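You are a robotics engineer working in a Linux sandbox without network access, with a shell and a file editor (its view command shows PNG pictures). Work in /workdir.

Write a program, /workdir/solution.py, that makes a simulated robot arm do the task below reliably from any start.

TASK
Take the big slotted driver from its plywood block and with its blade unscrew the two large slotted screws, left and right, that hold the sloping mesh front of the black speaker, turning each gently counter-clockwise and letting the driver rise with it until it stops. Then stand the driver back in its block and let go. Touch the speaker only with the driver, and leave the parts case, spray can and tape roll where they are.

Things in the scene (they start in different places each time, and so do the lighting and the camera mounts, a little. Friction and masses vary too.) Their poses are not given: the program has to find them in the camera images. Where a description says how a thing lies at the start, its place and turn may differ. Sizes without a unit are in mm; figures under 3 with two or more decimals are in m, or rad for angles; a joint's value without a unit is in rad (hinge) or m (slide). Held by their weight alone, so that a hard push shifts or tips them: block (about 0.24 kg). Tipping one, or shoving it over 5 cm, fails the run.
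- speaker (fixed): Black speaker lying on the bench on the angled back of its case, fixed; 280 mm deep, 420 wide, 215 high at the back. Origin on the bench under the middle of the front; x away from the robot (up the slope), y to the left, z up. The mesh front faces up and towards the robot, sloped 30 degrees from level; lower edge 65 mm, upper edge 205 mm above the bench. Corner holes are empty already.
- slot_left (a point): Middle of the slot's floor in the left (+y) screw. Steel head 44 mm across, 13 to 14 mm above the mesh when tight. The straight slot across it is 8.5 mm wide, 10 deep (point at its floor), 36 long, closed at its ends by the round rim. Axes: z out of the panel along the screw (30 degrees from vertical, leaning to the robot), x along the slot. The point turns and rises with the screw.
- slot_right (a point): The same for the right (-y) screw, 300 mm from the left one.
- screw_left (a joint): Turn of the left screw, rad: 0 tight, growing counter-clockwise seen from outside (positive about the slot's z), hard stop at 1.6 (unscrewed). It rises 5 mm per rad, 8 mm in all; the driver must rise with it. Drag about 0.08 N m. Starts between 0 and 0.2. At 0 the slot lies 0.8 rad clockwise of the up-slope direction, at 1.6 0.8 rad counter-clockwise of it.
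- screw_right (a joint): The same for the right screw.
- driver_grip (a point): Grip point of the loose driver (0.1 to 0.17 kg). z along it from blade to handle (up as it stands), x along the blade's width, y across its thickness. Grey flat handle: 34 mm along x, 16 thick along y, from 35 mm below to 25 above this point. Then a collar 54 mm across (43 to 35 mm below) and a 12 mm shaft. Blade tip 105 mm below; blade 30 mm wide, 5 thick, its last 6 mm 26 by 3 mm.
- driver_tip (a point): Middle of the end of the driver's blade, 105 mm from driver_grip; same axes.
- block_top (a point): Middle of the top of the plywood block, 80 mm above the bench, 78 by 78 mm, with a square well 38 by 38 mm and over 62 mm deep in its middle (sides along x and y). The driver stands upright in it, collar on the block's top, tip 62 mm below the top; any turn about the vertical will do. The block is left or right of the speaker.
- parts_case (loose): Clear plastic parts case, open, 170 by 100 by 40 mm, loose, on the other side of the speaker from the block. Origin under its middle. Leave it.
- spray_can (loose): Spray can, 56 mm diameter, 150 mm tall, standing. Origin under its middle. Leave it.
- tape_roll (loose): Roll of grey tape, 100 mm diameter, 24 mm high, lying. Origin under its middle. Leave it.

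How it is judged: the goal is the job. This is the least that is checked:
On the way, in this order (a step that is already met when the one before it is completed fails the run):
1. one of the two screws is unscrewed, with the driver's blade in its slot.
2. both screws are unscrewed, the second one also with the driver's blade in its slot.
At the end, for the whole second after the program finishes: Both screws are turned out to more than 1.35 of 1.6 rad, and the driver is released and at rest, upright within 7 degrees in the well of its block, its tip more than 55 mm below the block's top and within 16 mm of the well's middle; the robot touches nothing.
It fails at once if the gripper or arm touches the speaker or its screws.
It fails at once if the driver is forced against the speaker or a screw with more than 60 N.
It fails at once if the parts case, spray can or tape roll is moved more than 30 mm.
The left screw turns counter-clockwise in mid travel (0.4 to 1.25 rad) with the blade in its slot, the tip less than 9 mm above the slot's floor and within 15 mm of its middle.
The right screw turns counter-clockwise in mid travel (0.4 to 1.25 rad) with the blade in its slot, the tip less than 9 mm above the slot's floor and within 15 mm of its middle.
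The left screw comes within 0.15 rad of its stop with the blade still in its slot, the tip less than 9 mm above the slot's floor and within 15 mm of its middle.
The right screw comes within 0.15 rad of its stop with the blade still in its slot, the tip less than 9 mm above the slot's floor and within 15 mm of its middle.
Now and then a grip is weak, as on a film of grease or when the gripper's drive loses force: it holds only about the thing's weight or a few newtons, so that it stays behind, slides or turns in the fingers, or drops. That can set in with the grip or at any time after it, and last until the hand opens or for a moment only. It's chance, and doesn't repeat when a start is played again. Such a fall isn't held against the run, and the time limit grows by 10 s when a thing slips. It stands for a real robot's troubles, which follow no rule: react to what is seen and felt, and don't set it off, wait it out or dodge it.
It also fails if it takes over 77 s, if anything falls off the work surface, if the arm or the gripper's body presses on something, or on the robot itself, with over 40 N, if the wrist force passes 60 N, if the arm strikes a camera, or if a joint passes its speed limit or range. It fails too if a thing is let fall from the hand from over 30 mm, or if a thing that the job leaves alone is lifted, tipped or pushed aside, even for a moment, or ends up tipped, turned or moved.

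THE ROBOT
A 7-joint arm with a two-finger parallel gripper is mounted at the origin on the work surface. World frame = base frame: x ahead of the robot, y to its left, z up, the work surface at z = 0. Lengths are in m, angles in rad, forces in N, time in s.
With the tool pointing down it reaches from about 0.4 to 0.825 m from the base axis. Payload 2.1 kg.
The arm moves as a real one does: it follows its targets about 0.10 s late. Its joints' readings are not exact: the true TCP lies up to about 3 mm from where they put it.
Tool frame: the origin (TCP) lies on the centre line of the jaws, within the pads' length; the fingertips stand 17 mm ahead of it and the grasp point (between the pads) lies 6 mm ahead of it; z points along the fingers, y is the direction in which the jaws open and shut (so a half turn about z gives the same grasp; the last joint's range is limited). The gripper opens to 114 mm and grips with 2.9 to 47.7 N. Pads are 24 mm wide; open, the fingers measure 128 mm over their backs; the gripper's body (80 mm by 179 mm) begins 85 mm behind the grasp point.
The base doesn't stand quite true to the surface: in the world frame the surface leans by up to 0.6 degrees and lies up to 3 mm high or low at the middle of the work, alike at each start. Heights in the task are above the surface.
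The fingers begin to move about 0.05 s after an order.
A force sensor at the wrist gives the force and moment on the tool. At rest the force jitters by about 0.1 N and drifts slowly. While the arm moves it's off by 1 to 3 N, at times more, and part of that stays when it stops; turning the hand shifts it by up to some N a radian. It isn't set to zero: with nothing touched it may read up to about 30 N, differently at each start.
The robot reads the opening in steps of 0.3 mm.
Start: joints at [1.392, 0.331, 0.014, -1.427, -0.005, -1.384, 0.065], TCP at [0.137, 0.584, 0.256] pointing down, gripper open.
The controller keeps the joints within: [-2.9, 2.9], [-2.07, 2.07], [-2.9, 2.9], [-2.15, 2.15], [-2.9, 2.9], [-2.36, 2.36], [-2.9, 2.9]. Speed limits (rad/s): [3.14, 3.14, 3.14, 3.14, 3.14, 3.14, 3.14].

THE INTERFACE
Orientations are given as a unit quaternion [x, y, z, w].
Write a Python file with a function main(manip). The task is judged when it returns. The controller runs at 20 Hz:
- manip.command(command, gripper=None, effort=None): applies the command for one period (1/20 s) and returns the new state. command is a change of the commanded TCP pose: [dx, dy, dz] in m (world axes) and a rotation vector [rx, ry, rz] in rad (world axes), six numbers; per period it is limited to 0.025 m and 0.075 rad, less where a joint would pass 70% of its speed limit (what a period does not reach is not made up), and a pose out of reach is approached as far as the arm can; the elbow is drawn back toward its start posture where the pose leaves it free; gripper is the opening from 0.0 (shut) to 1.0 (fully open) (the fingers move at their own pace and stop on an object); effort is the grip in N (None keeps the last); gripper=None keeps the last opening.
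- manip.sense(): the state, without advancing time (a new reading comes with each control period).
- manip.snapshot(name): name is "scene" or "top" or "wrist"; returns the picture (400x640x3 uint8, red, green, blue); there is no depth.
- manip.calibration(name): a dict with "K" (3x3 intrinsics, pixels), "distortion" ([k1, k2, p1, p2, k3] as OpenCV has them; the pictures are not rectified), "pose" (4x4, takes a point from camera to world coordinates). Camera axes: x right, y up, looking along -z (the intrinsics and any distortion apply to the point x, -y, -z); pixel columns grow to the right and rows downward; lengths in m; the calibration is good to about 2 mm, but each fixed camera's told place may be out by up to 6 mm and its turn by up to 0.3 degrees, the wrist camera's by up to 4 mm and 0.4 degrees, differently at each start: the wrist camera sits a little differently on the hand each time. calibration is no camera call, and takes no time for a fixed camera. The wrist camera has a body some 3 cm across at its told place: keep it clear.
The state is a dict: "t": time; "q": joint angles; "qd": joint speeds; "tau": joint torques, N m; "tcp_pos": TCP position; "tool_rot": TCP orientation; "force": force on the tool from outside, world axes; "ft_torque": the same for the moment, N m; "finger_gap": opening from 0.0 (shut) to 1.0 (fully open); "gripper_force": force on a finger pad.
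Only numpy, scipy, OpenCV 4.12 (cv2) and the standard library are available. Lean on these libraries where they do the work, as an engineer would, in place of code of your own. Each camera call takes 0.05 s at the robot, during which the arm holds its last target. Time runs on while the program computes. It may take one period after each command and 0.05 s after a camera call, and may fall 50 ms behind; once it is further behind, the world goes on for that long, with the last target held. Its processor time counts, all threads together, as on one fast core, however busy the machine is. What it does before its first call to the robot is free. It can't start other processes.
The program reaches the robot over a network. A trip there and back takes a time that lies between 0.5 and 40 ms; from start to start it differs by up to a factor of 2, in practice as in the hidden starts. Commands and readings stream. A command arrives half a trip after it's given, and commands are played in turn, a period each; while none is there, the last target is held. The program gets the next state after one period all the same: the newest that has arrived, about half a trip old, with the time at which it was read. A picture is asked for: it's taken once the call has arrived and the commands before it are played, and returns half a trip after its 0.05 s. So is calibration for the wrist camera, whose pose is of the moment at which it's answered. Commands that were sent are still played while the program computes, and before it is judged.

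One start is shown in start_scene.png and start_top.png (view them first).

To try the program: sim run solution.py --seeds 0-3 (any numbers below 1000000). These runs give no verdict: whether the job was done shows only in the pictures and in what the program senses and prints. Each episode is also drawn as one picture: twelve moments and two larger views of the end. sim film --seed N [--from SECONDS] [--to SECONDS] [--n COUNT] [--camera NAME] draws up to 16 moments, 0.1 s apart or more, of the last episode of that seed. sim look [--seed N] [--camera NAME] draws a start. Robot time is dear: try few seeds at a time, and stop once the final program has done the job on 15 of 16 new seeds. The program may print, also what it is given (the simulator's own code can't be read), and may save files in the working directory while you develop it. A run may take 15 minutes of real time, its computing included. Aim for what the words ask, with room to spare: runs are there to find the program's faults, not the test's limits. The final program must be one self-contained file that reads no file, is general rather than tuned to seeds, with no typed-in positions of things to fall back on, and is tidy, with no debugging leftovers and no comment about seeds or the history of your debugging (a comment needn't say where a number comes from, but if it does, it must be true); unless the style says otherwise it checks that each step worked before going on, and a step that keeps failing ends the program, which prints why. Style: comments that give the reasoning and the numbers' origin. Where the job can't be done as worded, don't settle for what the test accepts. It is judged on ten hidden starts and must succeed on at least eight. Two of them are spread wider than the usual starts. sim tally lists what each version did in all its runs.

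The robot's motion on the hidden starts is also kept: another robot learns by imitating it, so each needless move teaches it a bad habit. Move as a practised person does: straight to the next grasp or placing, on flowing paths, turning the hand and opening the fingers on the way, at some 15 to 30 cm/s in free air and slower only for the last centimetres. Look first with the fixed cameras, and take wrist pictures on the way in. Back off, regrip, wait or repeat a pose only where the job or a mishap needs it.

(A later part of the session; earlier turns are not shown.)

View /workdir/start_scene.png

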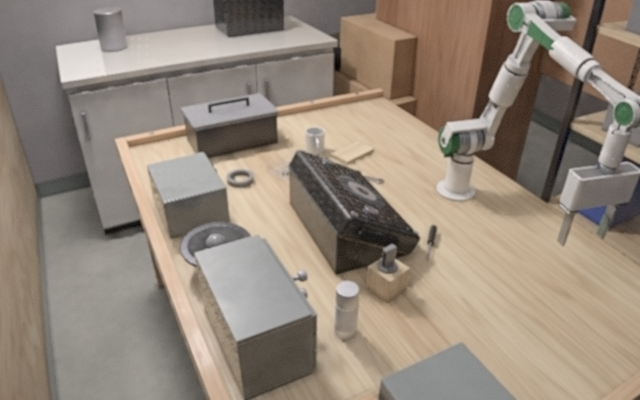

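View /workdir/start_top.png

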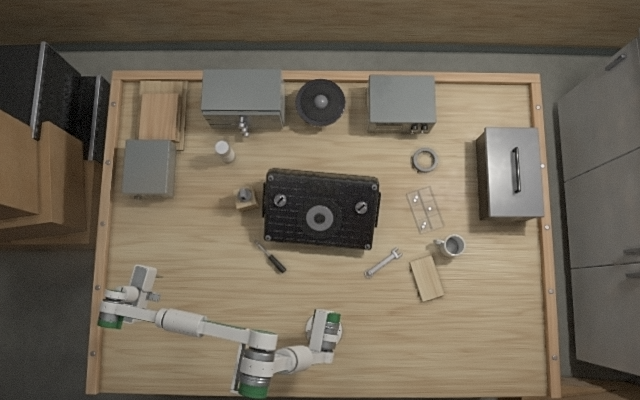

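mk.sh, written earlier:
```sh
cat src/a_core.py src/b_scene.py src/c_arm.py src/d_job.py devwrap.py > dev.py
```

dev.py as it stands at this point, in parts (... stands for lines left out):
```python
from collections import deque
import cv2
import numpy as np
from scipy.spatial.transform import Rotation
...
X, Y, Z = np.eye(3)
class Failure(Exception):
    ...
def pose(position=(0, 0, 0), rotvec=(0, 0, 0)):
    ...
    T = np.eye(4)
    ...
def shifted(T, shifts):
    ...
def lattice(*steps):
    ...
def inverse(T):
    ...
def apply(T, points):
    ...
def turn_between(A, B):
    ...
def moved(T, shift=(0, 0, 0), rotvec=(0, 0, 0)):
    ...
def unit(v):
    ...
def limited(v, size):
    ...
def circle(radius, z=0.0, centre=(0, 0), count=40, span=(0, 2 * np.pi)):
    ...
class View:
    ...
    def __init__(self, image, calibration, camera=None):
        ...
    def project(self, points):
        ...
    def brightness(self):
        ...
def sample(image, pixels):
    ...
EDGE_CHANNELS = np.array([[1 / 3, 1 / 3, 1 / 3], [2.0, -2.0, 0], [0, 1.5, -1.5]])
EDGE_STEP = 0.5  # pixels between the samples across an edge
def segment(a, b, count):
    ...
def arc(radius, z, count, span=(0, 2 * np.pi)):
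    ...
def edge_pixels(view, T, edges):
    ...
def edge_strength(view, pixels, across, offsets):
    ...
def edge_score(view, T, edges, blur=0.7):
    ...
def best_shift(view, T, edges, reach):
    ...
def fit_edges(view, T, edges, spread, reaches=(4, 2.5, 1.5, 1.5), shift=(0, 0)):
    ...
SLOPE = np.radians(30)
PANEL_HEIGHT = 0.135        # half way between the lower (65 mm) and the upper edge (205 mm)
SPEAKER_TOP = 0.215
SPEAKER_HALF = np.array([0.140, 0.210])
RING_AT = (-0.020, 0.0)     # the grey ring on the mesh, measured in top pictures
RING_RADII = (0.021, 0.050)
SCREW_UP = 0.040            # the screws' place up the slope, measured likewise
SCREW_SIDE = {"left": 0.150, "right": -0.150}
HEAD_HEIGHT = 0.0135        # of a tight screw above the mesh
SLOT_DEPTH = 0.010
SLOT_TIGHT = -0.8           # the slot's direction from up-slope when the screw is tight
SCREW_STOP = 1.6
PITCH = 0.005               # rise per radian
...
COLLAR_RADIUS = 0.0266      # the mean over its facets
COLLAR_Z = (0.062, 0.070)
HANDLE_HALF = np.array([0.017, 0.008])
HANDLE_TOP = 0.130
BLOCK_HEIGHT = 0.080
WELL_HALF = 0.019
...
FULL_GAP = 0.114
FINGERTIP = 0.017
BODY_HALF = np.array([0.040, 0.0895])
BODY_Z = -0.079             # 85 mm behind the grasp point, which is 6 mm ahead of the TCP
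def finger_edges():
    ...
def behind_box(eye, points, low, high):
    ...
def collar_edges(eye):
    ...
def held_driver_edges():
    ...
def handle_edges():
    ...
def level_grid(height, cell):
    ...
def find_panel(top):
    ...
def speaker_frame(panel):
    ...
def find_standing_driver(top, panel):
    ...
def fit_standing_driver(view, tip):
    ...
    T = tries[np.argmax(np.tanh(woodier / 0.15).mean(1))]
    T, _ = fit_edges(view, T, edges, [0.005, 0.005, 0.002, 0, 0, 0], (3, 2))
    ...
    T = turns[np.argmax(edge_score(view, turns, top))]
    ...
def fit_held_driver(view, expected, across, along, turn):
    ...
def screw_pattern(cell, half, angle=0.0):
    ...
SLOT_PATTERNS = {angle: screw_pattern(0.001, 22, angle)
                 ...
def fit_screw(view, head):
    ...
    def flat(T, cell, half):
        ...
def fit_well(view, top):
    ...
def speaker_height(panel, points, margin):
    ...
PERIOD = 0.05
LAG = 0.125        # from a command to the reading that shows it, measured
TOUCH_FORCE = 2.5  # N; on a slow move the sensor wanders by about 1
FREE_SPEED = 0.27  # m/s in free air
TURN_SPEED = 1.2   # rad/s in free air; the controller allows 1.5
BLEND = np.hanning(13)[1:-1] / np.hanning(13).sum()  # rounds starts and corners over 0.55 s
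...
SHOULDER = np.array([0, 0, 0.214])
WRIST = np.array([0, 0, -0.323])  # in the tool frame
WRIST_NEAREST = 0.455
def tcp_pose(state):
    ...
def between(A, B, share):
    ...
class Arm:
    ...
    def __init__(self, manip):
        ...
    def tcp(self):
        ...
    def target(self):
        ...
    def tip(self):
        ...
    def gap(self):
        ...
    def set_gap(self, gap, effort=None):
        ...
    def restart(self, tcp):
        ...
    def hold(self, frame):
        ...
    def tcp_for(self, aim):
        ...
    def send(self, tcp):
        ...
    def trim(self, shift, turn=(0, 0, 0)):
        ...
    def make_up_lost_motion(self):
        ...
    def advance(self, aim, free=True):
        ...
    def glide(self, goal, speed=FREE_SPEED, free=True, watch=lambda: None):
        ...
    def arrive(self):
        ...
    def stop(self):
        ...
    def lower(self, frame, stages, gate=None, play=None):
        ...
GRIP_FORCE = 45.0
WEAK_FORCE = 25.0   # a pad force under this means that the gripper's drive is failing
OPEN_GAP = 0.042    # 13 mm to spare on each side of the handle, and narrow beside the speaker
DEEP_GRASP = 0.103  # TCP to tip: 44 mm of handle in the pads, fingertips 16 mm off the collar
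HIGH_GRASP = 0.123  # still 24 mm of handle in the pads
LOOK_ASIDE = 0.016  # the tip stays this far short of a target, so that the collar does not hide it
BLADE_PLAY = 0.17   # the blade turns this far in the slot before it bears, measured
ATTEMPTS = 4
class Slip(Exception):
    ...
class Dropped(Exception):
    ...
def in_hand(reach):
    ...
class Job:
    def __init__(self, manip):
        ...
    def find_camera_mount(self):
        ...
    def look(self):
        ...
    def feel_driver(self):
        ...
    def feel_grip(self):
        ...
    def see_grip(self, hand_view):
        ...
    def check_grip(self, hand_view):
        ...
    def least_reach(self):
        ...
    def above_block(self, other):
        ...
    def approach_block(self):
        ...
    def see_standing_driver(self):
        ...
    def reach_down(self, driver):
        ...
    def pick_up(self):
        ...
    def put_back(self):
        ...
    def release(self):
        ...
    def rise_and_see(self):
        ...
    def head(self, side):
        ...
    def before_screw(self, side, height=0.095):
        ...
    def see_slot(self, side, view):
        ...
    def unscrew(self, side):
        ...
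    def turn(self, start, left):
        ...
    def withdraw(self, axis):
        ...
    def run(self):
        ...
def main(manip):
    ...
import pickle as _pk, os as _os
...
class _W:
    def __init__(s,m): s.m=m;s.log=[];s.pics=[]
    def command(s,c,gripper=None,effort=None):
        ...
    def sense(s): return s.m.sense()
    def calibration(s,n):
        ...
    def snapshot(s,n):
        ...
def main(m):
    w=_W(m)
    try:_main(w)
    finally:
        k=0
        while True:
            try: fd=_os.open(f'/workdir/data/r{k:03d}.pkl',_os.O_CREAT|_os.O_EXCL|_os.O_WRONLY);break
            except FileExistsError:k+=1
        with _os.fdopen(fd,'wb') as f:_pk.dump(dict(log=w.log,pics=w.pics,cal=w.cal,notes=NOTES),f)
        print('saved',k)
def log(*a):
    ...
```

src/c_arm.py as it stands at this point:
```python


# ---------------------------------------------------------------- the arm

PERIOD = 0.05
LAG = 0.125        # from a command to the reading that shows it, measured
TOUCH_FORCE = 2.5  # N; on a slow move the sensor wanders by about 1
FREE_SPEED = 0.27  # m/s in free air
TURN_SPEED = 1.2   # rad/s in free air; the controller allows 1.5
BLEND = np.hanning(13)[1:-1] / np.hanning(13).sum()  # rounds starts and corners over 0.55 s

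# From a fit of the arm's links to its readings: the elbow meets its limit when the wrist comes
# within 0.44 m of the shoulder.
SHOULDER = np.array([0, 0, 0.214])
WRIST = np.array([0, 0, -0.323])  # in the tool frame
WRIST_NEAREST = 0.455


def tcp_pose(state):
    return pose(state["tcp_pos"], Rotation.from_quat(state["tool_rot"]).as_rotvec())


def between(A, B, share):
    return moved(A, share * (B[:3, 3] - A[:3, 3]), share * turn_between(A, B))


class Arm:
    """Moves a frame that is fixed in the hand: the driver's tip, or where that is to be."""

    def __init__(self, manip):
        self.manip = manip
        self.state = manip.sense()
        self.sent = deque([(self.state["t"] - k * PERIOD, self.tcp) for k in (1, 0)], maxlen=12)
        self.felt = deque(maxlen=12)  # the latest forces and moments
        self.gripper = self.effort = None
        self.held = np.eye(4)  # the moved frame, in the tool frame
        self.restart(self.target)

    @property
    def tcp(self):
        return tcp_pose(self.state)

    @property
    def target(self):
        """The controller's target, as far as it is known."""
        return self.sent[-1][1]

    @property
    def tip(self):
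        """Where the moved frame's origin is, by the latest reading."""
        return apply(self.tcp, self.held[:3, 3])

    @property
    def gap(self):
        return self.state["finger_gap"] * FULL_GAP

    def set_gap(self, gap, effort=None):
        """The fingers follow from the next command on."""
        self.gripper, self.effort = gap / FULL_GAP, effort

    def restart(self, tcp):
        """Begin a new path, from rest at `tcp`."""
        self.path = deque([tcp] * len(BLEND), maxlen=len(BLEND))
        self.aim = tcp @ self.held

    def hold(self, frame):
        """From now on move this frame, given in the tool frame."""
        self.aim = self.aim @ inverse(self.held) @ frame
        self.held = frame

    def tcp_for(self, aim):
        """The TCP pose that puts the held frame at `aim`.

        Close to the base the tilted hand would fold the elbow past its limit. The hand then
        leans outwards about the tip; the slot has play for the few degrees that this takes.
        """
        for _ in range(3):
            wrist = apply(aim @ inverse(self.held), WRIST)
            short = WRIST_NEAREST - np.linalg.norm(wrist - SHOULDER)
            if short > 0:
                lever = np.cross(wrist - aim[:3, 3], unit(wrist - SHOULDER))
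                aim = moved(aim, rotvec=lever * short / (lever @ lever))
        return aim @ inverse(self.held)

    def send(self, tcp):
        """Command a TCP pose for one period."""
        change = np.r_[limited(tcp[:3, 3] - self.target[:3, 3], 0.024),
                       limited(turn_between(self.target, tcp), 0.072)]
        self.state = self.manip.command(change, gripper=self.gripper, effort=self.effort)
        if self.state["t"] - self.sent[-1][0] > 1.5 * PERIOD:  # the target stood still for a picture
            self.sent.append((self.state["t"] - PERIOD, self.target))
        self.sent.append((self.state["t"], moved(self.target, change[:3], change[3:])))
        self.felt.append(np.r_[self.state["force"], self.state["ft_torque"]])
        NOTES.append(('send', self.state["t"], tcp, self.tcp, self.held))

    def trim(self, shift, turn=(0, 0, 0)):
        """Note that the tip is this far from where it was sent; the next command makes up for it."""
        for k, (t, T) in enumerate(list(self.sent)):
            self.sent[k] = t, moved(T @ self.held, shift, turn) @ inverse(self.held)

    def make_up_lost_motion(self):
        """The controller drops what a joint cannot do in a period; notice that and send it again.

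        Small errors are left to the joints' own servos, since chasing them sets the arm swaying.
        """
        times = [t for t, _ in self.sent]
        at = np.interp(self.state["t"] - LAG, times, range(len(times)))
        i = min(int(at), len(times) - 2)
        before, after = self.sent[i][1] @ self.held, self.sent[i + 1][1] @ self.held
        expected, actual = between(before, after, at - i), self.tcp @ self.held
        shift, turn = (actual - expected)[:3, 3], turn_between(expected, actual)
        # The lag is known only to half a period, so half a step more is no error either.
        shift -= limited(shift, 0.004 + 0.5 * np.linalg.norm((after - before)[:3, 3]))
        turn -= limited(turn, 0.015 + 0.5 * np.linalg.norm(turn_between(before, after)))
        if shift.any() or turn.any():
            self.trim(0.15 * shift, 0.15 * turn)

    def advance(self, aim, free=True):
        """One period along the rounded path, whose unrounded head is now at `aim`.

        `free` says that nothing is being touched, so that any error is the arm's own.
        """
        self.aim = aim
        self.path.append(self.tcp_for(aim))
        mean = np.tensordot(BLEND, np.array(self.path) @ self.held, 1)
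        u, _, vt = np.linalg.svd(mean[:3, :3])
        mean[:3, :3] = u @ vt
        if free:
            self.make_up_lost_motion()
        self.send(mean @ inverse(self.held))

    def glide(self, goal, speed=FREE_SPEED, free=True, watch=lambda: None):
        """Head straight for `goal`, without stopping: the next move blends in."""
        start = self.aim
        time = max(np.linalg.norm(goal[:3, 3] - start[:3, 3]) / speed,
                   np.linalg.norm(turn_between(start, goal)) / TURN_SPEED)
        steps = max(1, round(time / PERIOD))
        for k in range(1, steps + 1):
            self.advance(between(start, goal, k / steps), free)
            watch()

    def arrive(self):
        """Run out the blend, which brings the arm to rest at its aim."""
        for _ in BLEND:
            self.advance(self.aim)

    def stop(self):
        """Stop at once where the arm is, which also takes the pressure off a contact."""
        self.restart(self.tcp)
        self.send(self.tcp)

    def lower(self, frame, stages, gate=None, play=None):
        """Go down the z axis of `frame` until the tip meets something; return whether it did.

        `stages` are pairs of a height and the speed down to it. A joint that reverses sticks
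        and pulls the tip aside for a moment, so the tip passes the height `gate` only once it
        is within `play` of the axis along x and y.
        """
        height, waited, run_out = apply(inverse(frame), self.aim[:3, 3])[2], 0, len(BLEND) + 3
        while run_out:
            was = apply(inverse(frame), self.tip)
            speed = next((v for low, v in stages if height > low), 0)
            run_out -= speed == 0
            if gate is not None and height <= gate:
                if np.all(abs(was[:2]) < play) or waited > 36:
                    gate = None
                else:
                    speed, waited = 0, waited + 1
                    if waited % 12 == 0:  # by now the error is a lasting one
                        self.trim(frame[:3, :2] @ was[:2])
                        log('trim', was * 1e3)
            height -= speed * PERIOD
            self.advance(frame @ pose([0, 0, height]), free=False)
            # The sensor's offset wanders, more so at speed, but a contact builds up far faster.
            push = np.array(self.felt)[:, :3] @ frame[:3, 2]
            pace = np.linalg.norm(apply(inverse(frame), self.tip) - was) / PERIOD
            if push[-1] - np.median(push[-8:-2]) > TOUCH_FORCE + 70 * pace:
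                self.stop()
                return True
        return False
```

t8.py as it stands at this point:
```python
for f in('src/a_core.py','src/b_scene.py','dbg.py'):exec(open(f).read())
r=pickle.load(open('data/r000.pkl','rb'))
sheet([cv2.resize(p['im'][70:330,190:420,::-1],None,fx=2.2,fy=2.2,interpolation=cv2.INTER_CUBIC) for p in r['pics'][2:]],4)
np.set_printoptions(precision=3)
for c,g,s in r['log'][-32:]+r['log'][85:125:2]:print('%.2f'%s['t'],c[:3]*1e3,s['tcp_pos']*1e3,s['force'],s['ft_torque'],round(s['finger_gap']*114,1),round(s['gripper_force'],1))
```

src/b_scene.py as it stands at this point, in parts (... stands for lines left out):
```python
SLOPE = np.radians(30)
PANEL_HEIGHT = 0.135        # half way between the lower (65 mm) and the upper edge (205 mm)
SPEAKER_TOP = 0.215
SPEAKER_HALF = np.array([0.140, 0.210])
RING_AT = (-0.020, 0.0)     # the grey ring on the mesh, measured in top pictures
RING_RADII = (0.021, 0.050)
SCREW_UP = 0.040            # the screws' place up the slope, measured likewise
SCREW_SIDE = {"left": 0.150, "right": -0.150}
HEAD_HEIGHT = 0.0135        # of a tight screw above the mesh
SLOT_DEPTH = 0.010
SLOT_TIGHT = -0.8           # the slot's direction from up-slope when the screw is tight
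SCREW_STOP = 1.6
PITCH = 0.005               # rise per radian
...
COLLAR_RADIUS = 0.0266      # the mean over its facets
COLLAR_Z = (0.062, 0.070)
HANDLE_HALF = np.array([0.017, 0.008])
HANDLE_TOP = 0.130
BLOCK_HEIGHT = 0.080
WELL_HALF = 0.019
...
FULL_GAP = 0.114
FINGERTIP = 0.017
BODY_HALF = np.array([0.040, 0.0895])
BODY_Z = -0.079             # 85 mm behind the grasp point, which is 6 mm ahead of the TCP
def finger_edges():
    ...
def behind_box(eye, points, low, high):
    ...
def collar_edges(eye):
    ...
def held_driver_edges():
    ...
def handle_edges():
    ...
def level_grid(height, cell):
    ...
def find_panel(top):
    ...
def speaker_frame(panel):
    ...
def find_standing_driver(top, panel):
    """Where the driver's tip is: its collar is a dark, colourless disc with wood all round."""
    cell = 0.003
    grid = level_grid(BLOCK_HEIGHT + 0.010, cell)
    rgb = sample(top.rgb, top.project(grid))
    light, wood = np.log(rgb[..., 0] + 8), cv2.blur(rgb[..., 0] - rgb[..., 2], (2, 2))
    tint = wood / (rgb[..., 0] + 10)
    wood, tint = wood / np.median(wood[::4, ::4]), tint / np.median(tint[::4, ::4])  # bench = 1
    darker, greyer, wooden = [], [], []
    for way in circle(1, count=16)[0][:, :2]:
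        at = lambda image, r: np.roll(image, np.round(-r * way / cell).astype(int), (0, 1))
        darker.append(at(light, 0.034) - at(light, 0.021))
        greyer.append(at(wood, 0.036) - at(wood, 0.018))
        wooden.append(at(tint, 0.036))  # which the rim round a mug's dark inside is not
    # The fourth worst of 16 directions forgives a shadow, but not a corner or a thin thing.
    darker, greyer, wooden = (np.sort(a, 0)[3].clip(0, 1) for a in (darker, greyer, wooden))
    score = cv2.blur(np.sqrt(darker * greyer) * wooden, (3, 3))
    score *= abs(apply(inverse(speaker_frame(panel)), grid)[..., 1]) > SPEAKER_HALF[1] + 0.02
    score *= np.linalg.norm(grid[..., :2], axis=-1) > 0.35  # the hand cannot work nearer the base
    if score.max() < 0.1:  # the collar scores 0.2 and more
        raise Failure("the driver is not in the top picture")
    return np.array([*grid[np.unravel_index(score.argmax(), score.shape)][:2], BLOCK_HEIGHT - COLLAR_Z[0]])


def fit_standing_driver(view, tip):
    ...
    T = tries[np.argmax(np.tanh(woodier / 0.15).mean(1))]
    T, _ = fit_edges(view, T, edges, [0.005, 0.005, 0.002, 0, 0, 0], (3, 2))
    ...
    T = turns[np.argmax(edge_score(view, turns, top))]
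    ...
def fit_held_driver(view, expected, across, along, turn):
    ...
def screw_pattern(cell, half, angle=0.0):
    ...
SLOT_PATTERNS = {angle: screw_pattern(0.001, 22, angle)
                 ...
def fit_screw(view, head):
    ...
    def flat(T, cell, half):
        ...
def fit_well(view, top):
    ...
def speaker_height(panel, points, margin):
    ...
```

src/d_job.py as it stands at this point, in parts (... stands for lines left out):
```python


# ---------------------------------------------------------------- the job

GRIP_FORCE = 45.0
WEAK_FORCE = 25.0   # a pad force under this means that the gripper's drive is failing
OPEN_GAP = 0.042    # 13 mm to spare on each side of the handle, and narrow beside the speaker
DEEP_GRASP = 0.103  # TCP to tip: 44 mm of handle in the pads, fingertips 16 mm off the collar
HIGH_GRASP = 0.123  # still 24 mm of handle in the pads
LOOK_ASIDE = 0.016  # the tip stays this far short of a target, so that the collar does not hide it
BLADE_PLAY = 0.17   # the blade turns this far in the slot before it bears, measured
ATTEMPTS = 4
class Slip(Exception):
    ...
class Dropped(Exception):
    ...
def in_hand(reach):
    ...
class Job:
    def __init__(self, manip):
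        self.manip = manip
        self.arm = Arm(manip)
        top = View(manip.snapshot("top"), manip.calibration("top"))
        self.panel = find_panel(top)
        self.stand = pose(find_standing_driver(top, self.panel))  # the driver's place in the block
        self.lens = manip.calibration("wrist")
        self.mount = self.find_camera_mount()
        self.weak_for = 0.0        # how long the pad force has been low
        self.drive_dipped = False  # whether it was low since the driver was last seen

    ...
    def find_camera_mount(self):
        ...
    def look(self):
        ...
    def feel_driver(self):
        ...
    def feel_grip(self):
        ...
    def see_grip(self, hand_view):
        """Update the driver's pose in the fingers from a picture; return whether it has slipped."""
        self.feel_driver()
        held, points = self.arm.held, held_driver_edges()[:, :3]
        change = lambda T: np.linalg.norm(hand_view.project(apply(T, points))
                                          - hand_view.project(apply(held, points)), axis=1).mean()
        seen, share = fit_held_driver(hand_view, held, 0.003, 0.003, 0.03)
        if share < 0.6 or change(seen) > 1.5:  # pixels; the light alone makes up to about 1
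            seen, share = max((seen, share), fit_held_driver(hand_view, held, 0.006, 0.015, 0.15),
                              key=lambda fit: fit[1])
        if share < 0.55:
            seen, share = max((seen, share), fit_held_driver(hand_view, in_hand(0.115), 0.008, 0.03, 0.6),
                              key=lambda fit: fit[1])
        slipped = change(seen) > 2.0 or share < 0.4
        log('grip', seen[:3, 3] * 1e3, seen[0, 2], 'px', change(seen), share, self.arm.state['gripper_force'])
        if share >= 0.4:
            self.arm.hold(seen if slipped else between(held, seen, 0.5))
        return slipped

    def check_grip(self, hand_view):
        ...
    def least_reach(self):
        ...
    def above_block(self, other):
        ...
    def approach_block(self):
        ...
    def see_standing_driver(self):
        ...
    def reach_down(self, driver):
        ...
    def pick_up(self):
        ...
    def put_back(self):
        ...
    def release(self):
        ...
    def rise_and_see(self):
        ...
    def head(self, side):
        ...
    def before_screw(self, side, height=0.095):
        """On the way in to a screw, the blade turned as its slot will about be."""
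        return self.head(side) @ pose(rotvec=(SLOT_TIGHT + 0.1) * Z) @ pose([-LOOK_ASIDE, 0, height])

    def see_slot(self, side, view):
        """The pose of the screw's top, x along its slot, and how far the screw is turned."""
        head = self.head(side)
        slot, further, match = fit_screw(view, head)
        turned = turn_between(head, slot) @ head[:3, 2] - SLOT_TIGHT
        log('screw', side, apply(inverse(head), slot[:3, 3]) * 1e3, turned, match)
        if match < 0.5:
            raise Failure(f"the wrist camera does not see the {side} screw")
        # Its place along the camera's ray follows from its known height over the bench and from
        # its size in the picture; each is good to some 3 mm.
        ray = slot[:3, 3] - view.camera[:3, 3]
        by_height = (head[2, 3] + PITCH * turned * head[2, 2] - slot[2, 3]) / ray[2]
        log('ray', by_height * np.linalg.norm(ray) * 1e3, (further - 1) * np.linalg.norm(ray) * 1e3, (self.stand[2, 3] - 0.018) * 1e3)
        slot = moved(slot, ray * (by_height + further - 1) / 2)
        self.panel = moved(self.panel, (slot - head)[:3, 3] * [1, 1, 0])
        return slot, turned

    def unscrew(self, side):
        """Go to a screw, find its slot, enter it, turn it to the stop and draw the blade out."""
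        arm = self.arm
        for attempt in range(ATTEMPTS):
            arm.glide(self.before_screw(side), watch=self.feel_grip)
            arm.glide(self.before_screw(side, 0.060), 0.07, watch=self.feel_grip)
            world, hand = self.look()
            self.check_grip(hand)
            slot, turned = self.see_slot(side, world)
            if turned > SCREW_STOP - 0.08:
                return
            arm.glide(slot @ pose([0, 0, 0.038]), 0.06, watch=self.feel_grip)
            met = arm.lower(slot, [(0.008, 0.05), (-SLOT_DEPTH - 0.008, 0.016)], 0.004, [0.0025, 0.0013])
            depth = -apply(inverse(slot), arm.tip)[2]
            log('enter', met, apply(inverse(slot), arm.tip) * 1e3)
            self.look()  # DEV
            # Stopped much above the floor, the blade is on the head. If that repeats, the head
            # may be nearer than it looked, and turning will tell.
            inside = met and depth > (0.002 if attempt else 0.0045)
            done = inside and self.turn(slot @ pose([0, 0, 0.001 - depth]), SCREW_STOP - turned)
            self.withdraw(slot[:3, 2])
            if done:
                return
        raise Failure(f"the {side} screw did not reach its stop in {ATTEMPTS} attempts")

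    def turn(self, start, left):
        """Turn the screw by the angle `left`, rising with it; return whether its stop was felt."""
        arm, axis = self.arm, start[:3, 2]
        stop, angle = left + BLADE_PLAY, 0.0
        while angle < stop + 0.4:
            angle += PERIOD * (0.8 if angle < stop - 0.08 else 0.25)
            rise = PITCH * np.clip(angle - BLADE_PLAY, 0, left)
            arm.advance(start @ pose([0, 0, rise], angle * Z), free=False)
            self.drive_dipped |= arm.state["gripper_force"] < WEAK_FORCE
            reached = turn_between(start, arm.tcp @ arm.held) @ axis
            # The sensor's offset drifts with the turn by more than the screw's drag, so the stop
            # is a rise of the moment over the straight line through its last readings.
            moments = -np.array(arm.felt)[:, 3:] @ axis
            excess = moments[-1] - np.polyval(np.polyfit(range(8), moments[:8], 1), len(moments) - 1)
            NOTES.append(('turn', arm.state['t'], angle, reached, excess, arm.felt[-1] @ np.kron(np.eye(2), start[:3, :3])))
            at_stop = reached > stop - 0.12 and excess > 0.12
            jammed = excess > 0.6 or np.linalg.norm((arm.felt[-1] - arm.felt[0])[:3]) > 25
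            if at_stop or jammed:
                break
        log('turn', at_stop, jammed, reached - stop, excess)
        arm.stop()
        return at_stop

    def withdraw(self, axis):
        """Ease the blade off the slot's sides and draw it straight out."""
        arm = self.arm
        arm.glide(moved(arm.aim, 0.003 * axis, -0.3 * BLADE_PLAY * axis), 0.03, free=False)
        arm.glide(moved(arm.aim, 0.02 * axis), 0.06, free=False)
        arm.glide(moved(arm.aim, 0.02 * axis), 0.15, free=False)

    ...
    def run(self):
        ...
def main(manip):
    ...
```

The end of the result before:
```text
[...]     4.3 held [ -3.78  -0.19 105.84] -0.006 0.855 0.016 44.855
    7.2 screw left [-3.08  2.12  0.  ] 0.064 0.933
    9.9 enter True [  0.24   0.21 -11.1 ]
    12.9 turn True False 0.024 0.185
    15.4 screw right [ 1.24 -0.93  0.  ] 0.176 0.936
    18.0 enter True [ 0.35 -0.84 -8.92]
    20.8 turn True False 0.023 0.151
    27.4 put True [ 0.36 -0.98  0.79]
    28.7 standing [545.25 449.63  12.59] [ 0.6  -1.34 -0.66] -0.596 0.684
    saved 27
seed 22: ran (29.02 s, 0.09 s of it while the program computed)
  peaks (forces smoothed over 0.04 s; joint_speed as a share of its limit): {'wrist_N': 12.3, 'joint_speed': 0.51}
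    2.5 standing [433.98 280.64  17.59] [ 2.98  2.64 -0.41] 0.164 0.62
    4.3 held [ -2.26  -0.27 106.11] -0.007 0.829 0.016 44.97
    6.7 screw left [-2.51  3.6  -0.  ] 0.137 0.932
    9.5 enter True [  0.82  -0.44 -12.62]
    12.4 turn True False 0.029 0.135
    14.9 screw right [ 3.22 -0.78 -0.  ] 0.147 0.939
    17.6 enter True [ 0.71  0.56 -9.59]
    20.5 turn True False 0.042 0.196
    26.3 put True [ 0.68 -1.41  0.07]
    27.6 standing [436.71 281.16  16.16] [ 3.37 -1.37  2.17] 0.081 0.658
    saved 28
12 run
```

```bash
cd /workdir; cat > t19.py <<'E'
import sys
exec(open('dev.py').read());exec(open('dbg.py').read())
ims=[]
for k in map(int,sys.argv[1:]):
    r=pickle.load(open(f'data/r{k:03d}.pkl','rb'));L=[n for n in r['notes'] if n[0]=='look'];P=r['pics'][2:];prev=None;o=[]
    for c,g,s in r['log']:
        cur=round(s['gripper_force']/2)*2
        if g==0 and cur!=prev and s['finger_gap']<.15:o.append((round(s['t'],2),round(s['gripper_force'])))
        prev=cur
    print(k,o)
    TT=[n[1] for n in r['notes'] if n[0]=='turn'];st=[t for a,t in zip([0]+TT,TT) if t-a>1]
    for t in st:
        i=max(j for j,n in enumerate(L) if n[1]<t+.01);n=L[i];v=View(P[i]['im'],r['cal']['wrist'],n[3]);u=v.project(apply(n[4],[.015,0,0])).astype(int)
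        im=cv2.resize(P[i]['im'][u[1]-22:u[1]+22,u[0]-36:u[0]+36,::-1],None,fx=5,fy=5,interpolation=cv2.INTER_CUBIC);cv2.putText(im,f'{k} {t:.0f}',(3,14),0,.5,(0,255,0));ims.append(im)
sheet(ims,4)
E
python3 t19.py 17 18 19 21 22 23 24 25 26 27 28
```

View /workdir/m.png

```text
17 [(6.86, 45)]
18 [(4.23, 45), (22.05, 45), (22.15, 45)]
19 [(7.02, 45)]
21 [(3.81, 45), (3.99, 14), (4.04, 7), (7.49, 45), (13.24, 45), (13.38, 45), (15.97, 45), (17.43, 45), (17.48, 45), (17.52, 45), (24.74, 45), (25.79, 45)]
22 [(3.87, 45), (12.39, 45), (12.49, 45), (20.53, 45), (20.63, 45)]
23 [(3.86, 45), (4.83, 39), (4.88, 38)]
24 [(6.09, 45), (6.28, 38), (6.33, 35), (6.38, 35), (22.96, 45)]
25 [(3.83, 45), (11.87, 45), (12.97, 45), (21.14, 45), (21.29, 45)]
26 [(4.5, 45)]
27 [(4.24, 45)]
28 [(4.29, 45), (12.43, 45), (12.53, 45), (20.46, 45), (20.71, 45)]
```

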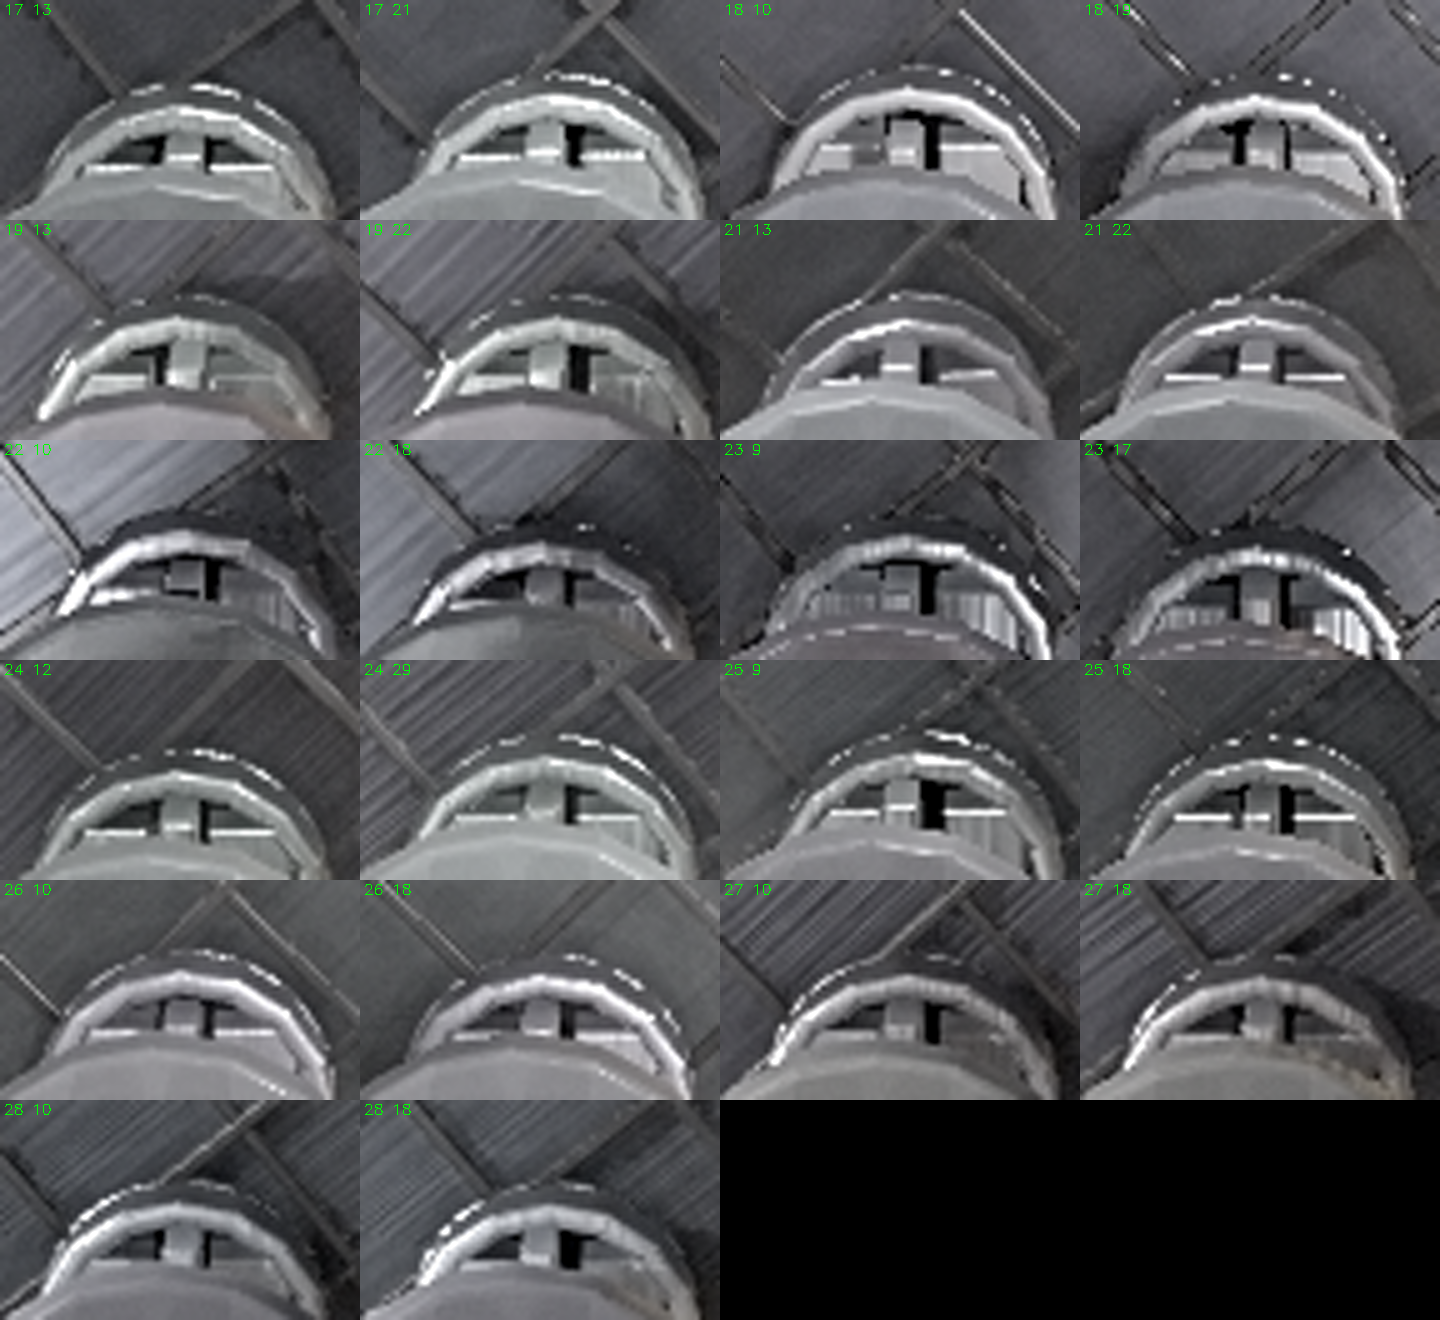

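```bash
cd /workdir; cat > t20.py <<'E'
import sys
exec(open('dev.py').read());exec(open('dbg.py').read());np.set_printoptions(precision=1,linewidth=200)
for k in map(int,sys.argv[1:]):
    r=pickle.load(open(f'data/r{k:03d}.pkl','rb'));S=[n for n in r['notes'] if n[0]=='send']
    TT=[n[1] for n in r['notes'] if n[0]=='turn'];st=[t for a,t in zip([0]+TT,TT) if t-a>1]
    for t in st:
        i=max(j for j,n in enumerate(S) if n[1]<t-.01);F=S[i-2][2]@S[i-2][4];e=np.array([apply(inverse(F),(n[3]@n[4])[:3,3]) for n in S[i-36:i-1:3]])*1e3
        print(k,'x',e[:,0],'y',e[:,1],'z',e[[0,4,8],2].round())
        T=[n for n in S if t<n[1]<t+2.6];e=np.array([apply(inverse(a[2]@a[4]),(b[3]@b[4])[:3,3]) for a,b in zip(T,T[2:])])*1e3;print('      turn err',e.min(0),e.max(0))
E
python3 t20.py 17 18 19 21 22 25 26 27
```

```text
17 x [0.6 1.9 3.7 2.4 1.6 1.3 1.2 1.2 1.1 1.1 0.8 0.8] y [-2.1 -0.3  1.5  0.7  0.  -0.2 -0.3 -0.4 -0.5 -0.5 -0.4 -0.5] z [45. 19.  9.]
      turn err [-0.1 -0.8 -1.1] [ 0.5  0.5 -0.1]
17 x [-4.2 -0.8  0.7  1.1  1.5  1.5  1.3  1.   0.8  0.5  0.4  0.8] y [-1.5 -2.  -1.4 -0.3  0.8  0.6  0.  -0.6 -1.3 -2.1 -2.3 -1.2] z [54. 25.  9.]
      turn err [-0.7 -0.7 -1.1] [ 0.7  0.6 -0.7]
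18 x [-10.7  -3.9   0.1   2.5   1.7   1.2   1.    0.8   0.8   0.9   1.    1. ] y [ 1.   0.2 -0.1 -0.8 -0.4 -0.3 -0.3 -0.2 -0.1 -0.1 -0.1 -0.1] z [59. 28. 10.]
      turn err [-0.8 -1.6 -2.3] [ 2.7  0.7 -0.5]
18 x [-0.  -0.4 -0.5 -0.5 -0.8 -0.5 -0.2 -0.  -0.2 -0.2 -0.1 -0. ] y [ 2.2  1.9  1.8  1.8  0.3 -0.1  0.3  0.4  0.3  0.2 -0.1 -0.2] z [20. 14. 11.]
      turn err [-1.  -0.6 -1. ] [ 0.1  0.4 -0. ]
19 x [-11.3  -4.3   0.3   1.7   3.3   3.2   2.    1.6   1.5   1.4   1.3   1.3] y [-2.9 -2.3 -2.4 -1.1  0.7  0.9  0.1 -0.3 -0.4 -0.5 -0.5 -0.6] z [54. 28.  9.]
      turn err [ 0.  -1.4 -2.3] [ 1.5  0.5 -0.4]
19 x [ 0.6  0.7  0.7  0.4 -0.2 -0.8 -0.6 -0.3 -0.1 -0.1 -0.  -0. ] y [ 0.5  1.6  1.8  1.2  0.  -1.3 -0.8 -0.1  0.1  0.3  0.4  0.4] z [33. 15.  9.]
      turn err [-0.2  0.7 -1.2] [ 1.4  1.7 -0.1]
21 x [-1.7 -1.6 -0.3  0.2  0.2  0.1  0.   0.1  0.3  0.5  0.6  0.8] y [-5.5 -5.2 -4.3 -3.5 -2.9 -2.6 -2.4 -2.2 -2.  -1.7 -1.4 -1.1] z [35. 14. 10.]
      turn err [ 0.1 -1.9 -0.7] [1.7 0.5 0.1]
21 x [-10.8  -5.6  -2.3   1.2   3.    1.8   1.2   1.    0.9   0.8   0.8   0.8] y [-2.  -2.3 -2.1  0.   0.6  0.3 -0.3 -0.7 -0.9 -1.  -1.  -0.9] z [54. 27. 10.]
      turn err [ 0.2 -2.5 -1.3] [ 1.1  0.4 -0.3]
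22 x [ 2.1  1.  -1.8 -1.4  2.   1.4 -0.1  0.6  1.3  1.1  1.   1. ] y [ 0.3  1.1  2.8  1.9 -1.  -0.4  0.8  0.1 -0.5 -0.3 -0.2 -0.1] z [41. 16. 10.]
      turn err [-1.2 -1.3 -1.2] [ 0.7  1.1 -0.2]
22 x [-1.8  1.   3.2  3.   1.8  1.3  1.1  1.1  1.   0.9  0.9  0.9] y [-0.7 -1.3  1.1  1.4  0.6  0.3  0.1  0.1  0.   0.  -0.  -0. ] z [49. 21. 10.]
      turn err [ 0.  -0.6 -1.1] [ 1.7 -0.1 -0.1]
25 x [-13.9  -7.8  -1.4   1.7   1.7   1.3   1.2   1.2   1.2   1.3   1.3   1.3] y [ 2.5  1.2 -0.3 -0.9 -0.7 -0.5 -0.4 -0.5 -0.4 -0.3 -0.4 -0.4] z [63. 33. 10.]
      turn err [-1.  -2.3 -1.9] [ 1.6  0.8 -0.9]
25 x [-0.4 -0.7 -0.8 -0.9 -0.7 -0.1  0.   0.2  0.2 -0.  -0.1 -0.1] y [ 1.9  1.6  1.5  1.4  0.4 -0.7 -0.6 -0.1  0.   0.  -0.  -0. ] z [19. 14. 10.]
      turn err [-0.8 -0.8 -1.1] [ 1.1  1.3 -0.1]
26 x [ 0.4  1.5  2.6  2.2  2.   1.3  0.6 -0.6 -1.9 -0.6  0.6  0.7] y [-2.6 -0.4  2.   0.9 -0.1 -0.1  0.3  1.1  1.9  1.   0.  -0. ] z [44. 19. 10.]
      turn err [-1.2 -0.9 -1.1] [ 0.6  1.1 -0.1]
26 x [-10.2  -3.8  -0.4   2.2   3.2   1.6  -0.4  -0.5   1.4   1.7   0.4   0.3] y [-2.5 -1.6 -0.8  0.7  1.5  1.2  3.3  2.7 -0.6 -1.5  0.6  0.7] z [55. 28.  9.]
      turn err [-1.4 -1.7 -1.1] [ 1.6 -0.3 -0.1]
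27 x [1.3 1.6 1.1 0.8 0.7 0.7 0.8 0.8 0.8 0.8 0.5 0.6] y [-1.1 -0.8 -0.4 -0.3 -0.3 -0.3 -0.2 -0.2 -0.2 -0.3  0.  -0.2] z [48. 20. 10.]
      turn err [-0.7 -0.2 -1.1] [-0.3  0.5 -0.2]
27 x [-7.9 -2.5 -0.   2.3  3.   1.7  1.1  0.9  0.8  0.8  0.7  0.5] y [-1.2 -0.8 -0.5  0.6  0.9  0.2 -0.2 -0.3 -0.3 -0.4 -0.4 -0.7] z [53. 26. 10.]
      turn err [ 0.1 -0.5 -1. ] [ 0.9  0.5 -0.2]
```

```bash
cd /workdir; python3 - <<'E'
def sub(f,*pairs):
    s=open(f).read()
    for a,b in pairs:
        assert a in s,a
        s=s.replace(a,b)
    open(f,'w').write(s)
sub('src/c_arm.py',
('''        self.sent = deque([(self.state["t"] - k * PERIOD, self.tcp) for k in (1, 0)], maxlen=12)
''','''        # The controller starts from the stated start pose, pointing down; the joints' play puts
        # the first reading some 2 mm off it.
        start = moved(self.tcp, limited(START_TCP - self.tcp[:3, 3], 0.003), np.cross(self.tcp[:3, 2], -Z))
        self.sent = deque([(self.state["t"] - k * PERIOD, start) for k in (1, 0)], maxlen=12)
'''),
("FREE_SPEED = 0.27","START_TCP = np.array([0.137, 0.584, 0.256])\nFREE_SPEED = 0.27"),
("self.felt = deque(maxlen=12)","self.felt = deque(maxlen=8)"),
("np.median(push[-8:-2])","np.median(push[:-2])"))
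sub('src/b_scene.py',
('''    score *= abs(apply(inverse(speaker_frame(panel)), grid)[..., 1]) > SPEAKER_HALF[1] + 0.02
''','''    score *= speaker_height(panel, grid, 0.02) == 0
    score *= abs(apply(inverse(speaker_frame(panel)), grid)[..., 1]) > 0.1  # left or right of it
'''))
sub('src/d_job.py',
("            self.look()  # DEV\n",""),
("WEAK_FORCE = 25.0   # a pad force under this means that the gripper's drive is failing","WEAK_FORCE = 42.0   # a sound grip reads within 0.3 N of the force asked for"),
('''            inside = met and depth > (0.002 if attempt else 0.0045)
            done = inside and self.turn(slot @ pose([0, 0, 0.001 - depth]), SCREW_STOP - turned)
''','''            inside = met and depth > (0.0015 if attempt else 0.0035)
            done = inside and self.turn(side, slot @ pose([0, 0, -depth]))
'''),
("self.head(side) @ pose(rotvec=(SLOT_TIGHT + 0.1) * Z) @","self.head(side) @ pose(rotvec=(SLOT_TIGHT + self.turned[side]) * Z) @"),
("        self.weak_for = 0.0        #","        self.turned = dict.fromkeys(SCREW_SIDE, 0.1)  # the middle of the range that they start in\n        self.weak_for = 0.0        #"),
('''        """The pose of the screw's top, x along its slot, and how far the screw is turned."""''','''        """The pose of the screw's top, x along its slot. Notes how far the screw is turned."""'''),
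("        turned = turn_between(head, slot)","        turned = self.turned[side] = turn_between(head, slot)"),
("        return slot, turned\n","        return slot\n"),
("            slot, turned = self.see_slot(side, world)\n            if turned >","            slot = self.see_slot(side, world)\n            if self.turned[side] >"),
("if share < 0.6 or change(seen) > 1.5:","if share < 0.55 or change(seen) > 1.5:"),
("        if share < 0.55:\n","        if share < 0.5:\n"),
)
s=open('src/d_job.py').read()
a=s.index("    def turn(self");b=s.index("    def withdraw")
s=s[:a]+'''    def turn(self, side, start):
        """Turn the screw out, the blade resting on it as it rises; return whether its stop was felt."""
        arm, axis, left = self.arm, start[:3, 2], SCREW_STOP - self.turned[side]
        stop, angle, history = left + BLADE_PLAY, 0.0, deque(maxlen=16)
        at_stop = jammed = False
        while angle < stop + 0.4 and not (at_stop or jammed):
            angle += PERIOD * (0.8 if angle < stop - 0.06 else 0.25)
            rise = PITCH * np.clip(angle - BLADE_PLAY, 0, left)
            arm.advance(start @ pose([0, 0, rise], angle * Z), free=False)
            self.drive_dipped |= arm.state["gripper_force"] < WEAK_FORCE
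            reached = turn_between(start, arm.tcp @ arm.held) @ axis
            history.append((reached, -arm.felt[-1][3:] @ axis))
            # The sensor's offset drifts with the turn by more than the screw's drag, so the stop
            # is a rise of the moment over the line through its earlier readings.
            angles, moments = np.array(history).T
            drift = np.polyfit(angles[:9], moments[:9], 1) if reached > 0.5 * stop and len(history) == 16 else [moments[0]]
            excess = moments[-1] - np.polyval(drift, reached)
            NOTES.append(('turn', arm.state['t'], angle, reached, excess, arm.felt[-1] @ np.kron(np.eye(2), start[:3, :3])))
            at_stop = reached > stop - 0.06 and excess > 0.15
            jammed = excess > 0.6 or np.linalg.norm((arm.felt[-1] - arm.felt[0])[:3]) > 25
        log('turn', at_stop, jammed, reached - stop, excess)
        arm.stop()
        self.turned[side] += np.clip(reached - BLADE_PLAY, 0, left)
        return at_stop

'''+s[b:]
open('src/d_job.py','w').write(s)
E
sh mk.sh; cat > show.sh <<'E'
grep -v -e mount -e 'drawn, pic' -e ' ray ' -e ' well ' -e printed -e ' held ' o.txt | awk '!/ grip / || $0 !~ /px 0\./' | sed 's/peaks.*limit)//'
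E
sim run dev.py --seeds 15,23-33 > o.txt; sh show.sh
```

```text
seed 15: ran (28.61 s, 0.46 s of it while the program computed)
  : {'wrist_N': 15.28, 'joint_speed': 0.45}
    2.8 standing [391.23 235.46  18.34] [ 5.23 -0.54  0.34] -0.199 0.662
    5.3 grip [ -0.14  -0.34 105.85] 0.001 px 1.066 0.763 44.93
    6.9 grip [  0.88  -0.14 105.64] -0.007 px 1.061 0.605 44.931
    6.9 screw left [-2.76  0.22  0.  ] 0.173 0.946
    9.6 enter True [ -0.93   1.14 -10.78]
    12.3 turn True False 0.03 0.209
    14.8 screw right [ 2.21 -1.03 -0.  ] 0.065 0.94
    17.4 enter True [ 0.05 -0.39 -9.71]
    20.2 turn True False 0.039 0.218
    25.9 put True [-0.11 -0.13 -2.73]
    27.2 standing [388.85 237.91  17.39] [ 0.89 -0.   -0.23] -0.169 0.759
    saved 29
seed 23: ran (39.06 s, 0.28 s of it while the program computed)
  : {'wrist_N': 15.63, 'joint_speed': 0.59}
    4.7 standing [ 470.46 -317.57   20.14] [3.46 4.43 2.14] -0.194 0.65
    9.0 grip [  1.23  -0.05 100.36] -0.009 px 1.247 0.645 44.92
    9.0 screw right [-1.93  3.12  0.  ] 0.185 0.917
    11.7 enter True [ -0.32  -0.1  -10.27]
    14.2 turn True False 0.028 0.163
    16.8 screw left [-2.95  1.38 -0.  ] 0.178 0.937
    18.9 enter True [ 0.42 -2.64 -3.54]
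    22.6 turn False False 0.314 0.019
    24.1 screw left [ 0.82 -0.43 -0.  ] 0.173 0.937
    27.6 enter True [ -0.63   0.82 -11.76]
    30.2 turn True False 0.031 0.157
    36.3 put True [-0.25  0.5  -1.  ]
    37.7 standing [ 472.09 -316.04   21.95] [ 1.3  -0.46  1.04] -0.285 0.785
    saved 31
seed 24: ran (36.73 s, 0.16 s of it while the program computed)
  : {'wrist_N': 15.64, 'joint_speed': 0.77}
    4.9 standing [ 396.29 -429.64   17.98] [ 7.29 -8.64 -0.02] -0.538 0.608
    9.6 screw right [ 4.01  0.23 -0.  ] 0.199 0.945
    12.2 enter True [-0.04 -0.28 -8.61]
    15.0 turn True False 0.046 0.219
    17.5 screw left [-2.18  1.56  0.  ] 0.108 0.884
    19.2 enter True [ 4.7  -7.21  5.  ]
    20.5 screw left [-1.73 -0.42 -0.  ] 0.109 0.937
    22.4 trim [ 2.78 -4.44  1.79]
    23.6 enter True [-0.13  0.37 -7.53]
    26.7 turn True False 0.152 0.186
    31.8 trim [-4.61  6.15 65.4 ]
    33.9 put True [-0.09  0.12 -2.07]
    35.3 standing [ 401.07 -431.47   20.43] [ 0.94  0.65 -0.53] -0.46 0.684
    saved 32
seed 25: ran (34.58 s, 0.18 s of it while the program computed)
  : {'wrist_N': 14.01, 'joint_speed': 0.63}
    4.7 standing [ 370.2  -373.75   17.97] [ 8.2  -3.75 -0.03] 0.276 0.734
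    7.1 grip [ 1.53 -0.45 99.76] -0.011 px 1.206 0.632 44.854
    9.0 screw right [1.39 4.15 0.  ] 0.039 0.928
    11.6 enter True [-0.51 -0.07 -8.89]
    14.5 turn True False 0.023 0.21
    17.0 screw left [ 3.52  1.16 -0.  ] 0.091 0.938
    19.2 enter True [ 0.53 -3.46 -2.02]
    20.5 screw left [ 0.91 -0.46  0.  ] 0.081 0.941
    23.0 enter True [-0.38 -0.08 -7.38]
    25.8 turn True False 0.023 0.232
    31.7 put True [-0.15 -0.08 -0.54]
    33.1 standing [ 370.92 -371.2    20.17] [2.19 0.42 1.14] 0.308 0.658
    saved 30
seed 26: ran (33.54 s, 0.52 s of it while the program computed)
  : {'wrist_N': 13.0, 'joint_speed': 0.52}
    2.4 standing [499.92 421.02  17.74] [ 8.92  2.02 -0.26] -0.111 0.696
    4.9 grip [ -1.68  -0.13 126.51] 0.012 px 15.585 0.711 5.121
    Gripping anew: the gripper has lost its force.
    6.3 put False [ -0.54  -0.19 -11.68]
    10.3 screw left [0.08 0.41 0.  ] 0.049 0.736
    13.1 enter True [-0.19  0.88 -9.52]
    15.9 turn True False 0.032 0.158
    18.5 screw right [ 0.97 -1.34  0.  ] 0.104 0.811
    21.1 enter True [ 0.55 -0.1  -7.28]
    23.9 turn True False 0.044 0.226
    30.8 put True [1.02 0.17 1.3 ]
    32.1 standing [501.12 423.21  16.13] [2.82 0.01 3.16] -0.061 0.679
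    saved 36
seed 27: ran (36.58 s, 0.78 s of it while the program computed)
  : {'wrist_N': 17.9, 'joint_speed': 0.74}
    4.8 standing [ 435.46 -411.74   16.69] [-4.54  6.26 -1.31] -0.035 0.734
    9.5 screw right [ 0.33 -0.58 -0.  ] 0.107 0.937
    12.3 enter True [-0.34 -0.08 -9.3 ]
    15.0 turn True False 0.022 0.199
    17.5 grip [ 3.76 -0.06 96.78] -0.026 px 1.494 0.566 44.926
    17.5 screw left [ 1.34  1.14 -0.  ] 0.037 0.817
    19.3 enter True [ 5.35 -9.04 -0.12]
    20.6 screw left [-0.15  0.4   0.  ] 0.021 0.933
    23.2 trim [ 2.77 -4.48  1.49]
    24.8 enter True [ -0.12   0.4  -13.31]
    27.5 turn True False 0.03 0.182
    31.1 grip [ 0.33 -0.15 98.01] -0.002 px 1.361 0.75 44.925
    33.8 put True [ 1.55 -0.26  0.23]
    35.2 standing [ 436.4  -410.69   18.41] [ 2.14 -0.19 -0.96] -0.114 0.747
    saved 34
seed 28: ran (31.88 s, 0.15 s of it while the program computed)
  : {'wrist_N': 13.06, 'joint_speed': 0.57}
    4.6 standing [ 563.36 -322.16   19.97] [ 3.36 -9.16  1.97] -0.018 0.838
    9.2 screw right [-0.49  1.36  0.  ] 0.196 0.94
    11.9 enter True [ -0.27   0.03 -11.31]
    14.6 turn True False 0.036 0.199
    17.2 screw left [0.17 1.52 0.  ] 0.206 0.941
    19.8 enter True [-1.46 -0.45 -9.73]
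    22.4 turn True False 0.044 0.193
    29.1 put True [ 0.05 -0.43 -0.23]
    30.5 standing [ 568.68 -325.47   20.82] [ 2.59 -1.39  1.59] -0.055 0.722
    saved 33
seed 29: ran (33.35 s, 0.12 s of it while the program computed)
  : {'wrist_N': 15.13, 'joint_speed': 0.61}
    5.1 standing [ 405.47 -490.43   19.21] [ 1.47 -3.43  1.21] 0.212 0.684
    10.1 screw right [ 5.82  3.06 -0.  ] 0.093 0.941
    12.8 enter True [-0.27 -0.13 -8.13]
    15.5 turn True False 0.026 0.154
    18.0 screw left [-0.82  1.12  0.  ] 0.073 0.941
    20.9 enter True [ -0.67   0.86 -11.41]
    23.8 turn True False 0.036 0.19
    30.5 put True [-0.24 -0.03 -1.51]
    31.9 standing [ 404.43 -490.13   20.14] [ 0.55 -0.   -1.36] 0.23 0.671
    saved 35
seed 30: ran (32.96 s, 0.13 s of it while the program computed)
  : {'wrist_N': 12.4, 'joint_speed': 0.4}
    1.9 standing [392.3  493.69  17.88] [ 9.3   5.69 -0.12] -0.181 0.658
    4.4 grip [  1.37  -0.22 105.45] -0.026 px 2.24 0.645 44.922
    Gripping anew: the driver has moved in the fingers.
    5.7 put True [ 0.82 -0.29  0.34]
    9.9 screw left [-0.66 -4.26 -0.  ] 0.077 0.952
    12.7 enter True [ -0.65   0.34 -10.76]
    15.5 turn True False 0.04 0.189
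    18.1 grip [  1.66  -0.1  103.67] -0.026 px 1.897 0.618 44.969
    18.1 screw right [ 1.18 -1.27 -0.  ] 0.043 0.951
    20.7 enter True [-0.32 -0.32 -8.94]
    23.6 turn True False 0.042 0.227
    27.4 grip [ -2.21  -0.54 104.45] 0.002 px 1.295 0.816 44.97
    30.2 put True [ 0.9  -0.81 -0.18]
    31.6 standing [392.98 492.79  11.4 ] [ 1.33 -0.52 -0.75] -0.283 0.787
    saved 38
seed 31: ran (31.57 s, 0.07 s of it while the program computed)
  : {'wrist_N': 13.29, 'joint_speed': 0.73}
    4.6 standing [ 543.8  -339.47   19.2 ] [-10.2   -2.47   1.2 ] -0.418 0.671
    9.0 screw right [ 2.53  1.37 -0.  ] 0.194 0.849
    11.8 enter True [ -0.1   -0.19 -10.8 ]
    14.5 turn True False 0.027 0.175
    17.0 screw left [-0.38  0.91 -0.  ] 0.149 0.892
    18.9 trim [ 4.81 -7.28  1.87]
    20.2 enter True [-0.4   0.5  -9.38]
    22.9 turn True False 0.043 0.207
    28.8 put True [ 0.76  0.65 -0.79]
    30.2 standing [ 546.67 -339.57   18.68] [ 0.55 -0.3  -1.05] -0.439 0.722
    saved 37
seed 32: ran (31.97 s, 0.26 s of it while the program computed)
  : {'wrist_N': 14.26, 'joint_speed': 0.56}
    2.5 standing [455.57 333.33  18.63] [  6.57 -10.67   0.63] -0.003 0.637
    6.6 screw left [-1.74  1.69 -0.  ] 0.077 0.935
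    9.5 enter True [ -0.49   0.37 -11.3 ]
    12.3 turn True False 0.031 0.195
    14.9 screw right [ 2.11 -1.71  0.  ] 0.077 0.942
    16.8 enter True [-0.9   2.6   2.09]
    18.1 screw right [-1.   -0.07  0.  ] 0.083 0.939
    20.7 enter True [ 0.4  -0.61 -7.73]
    23.6 turn True False 0.038 0.178
    29.2 put True [-0.13 -0.23  0.78]
    30.6 standing [450.57 333.24  12.53] [-0.56  0.35 -1.13] -0.039 0.835
    saved 39
seed 33: ran (40.76 s, 0.09 s of it while the program computed)
  : {'wrist_N': 10.1, 'joint_speed': 0.65}
    4.5 standing [ 517.2  -312.08   18.28] [5.2  0.92 0.28] 0.266 0.785
    8.8 screw right [-1.4   1.62  0.  ] 0.184 0.747
    11.3 enter True [ 0.11 -0.06 -8.11]
    14.0 turn True False 0.038 0.16
    16.5 grip [ 0.39 -0.04 97.75] -0.015 px 2.418 0.658 44.994
    Gripping anew: the driver has moved in the fingers.
    21.9 put True [-0.04  0.04  1.3 ]
    26.6 grip [  0.88   0.02 103.21] -0.018 px 1.021 0.684 44.901
    26.6 screw left [-3.01  0.91  0.  ] 0.152 0.508
    29.2 enter True [-0.64  0.75 -9.62]
    32.0 turn True False 0.03 0.168
    38.0 put True [-0.11  0.03 -0.84]
    39.4 standing [ 519.83 -308.65   20.6 ] [1.44 0.73 2.13] 0.263 0.785
    saved 40
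12 run
```

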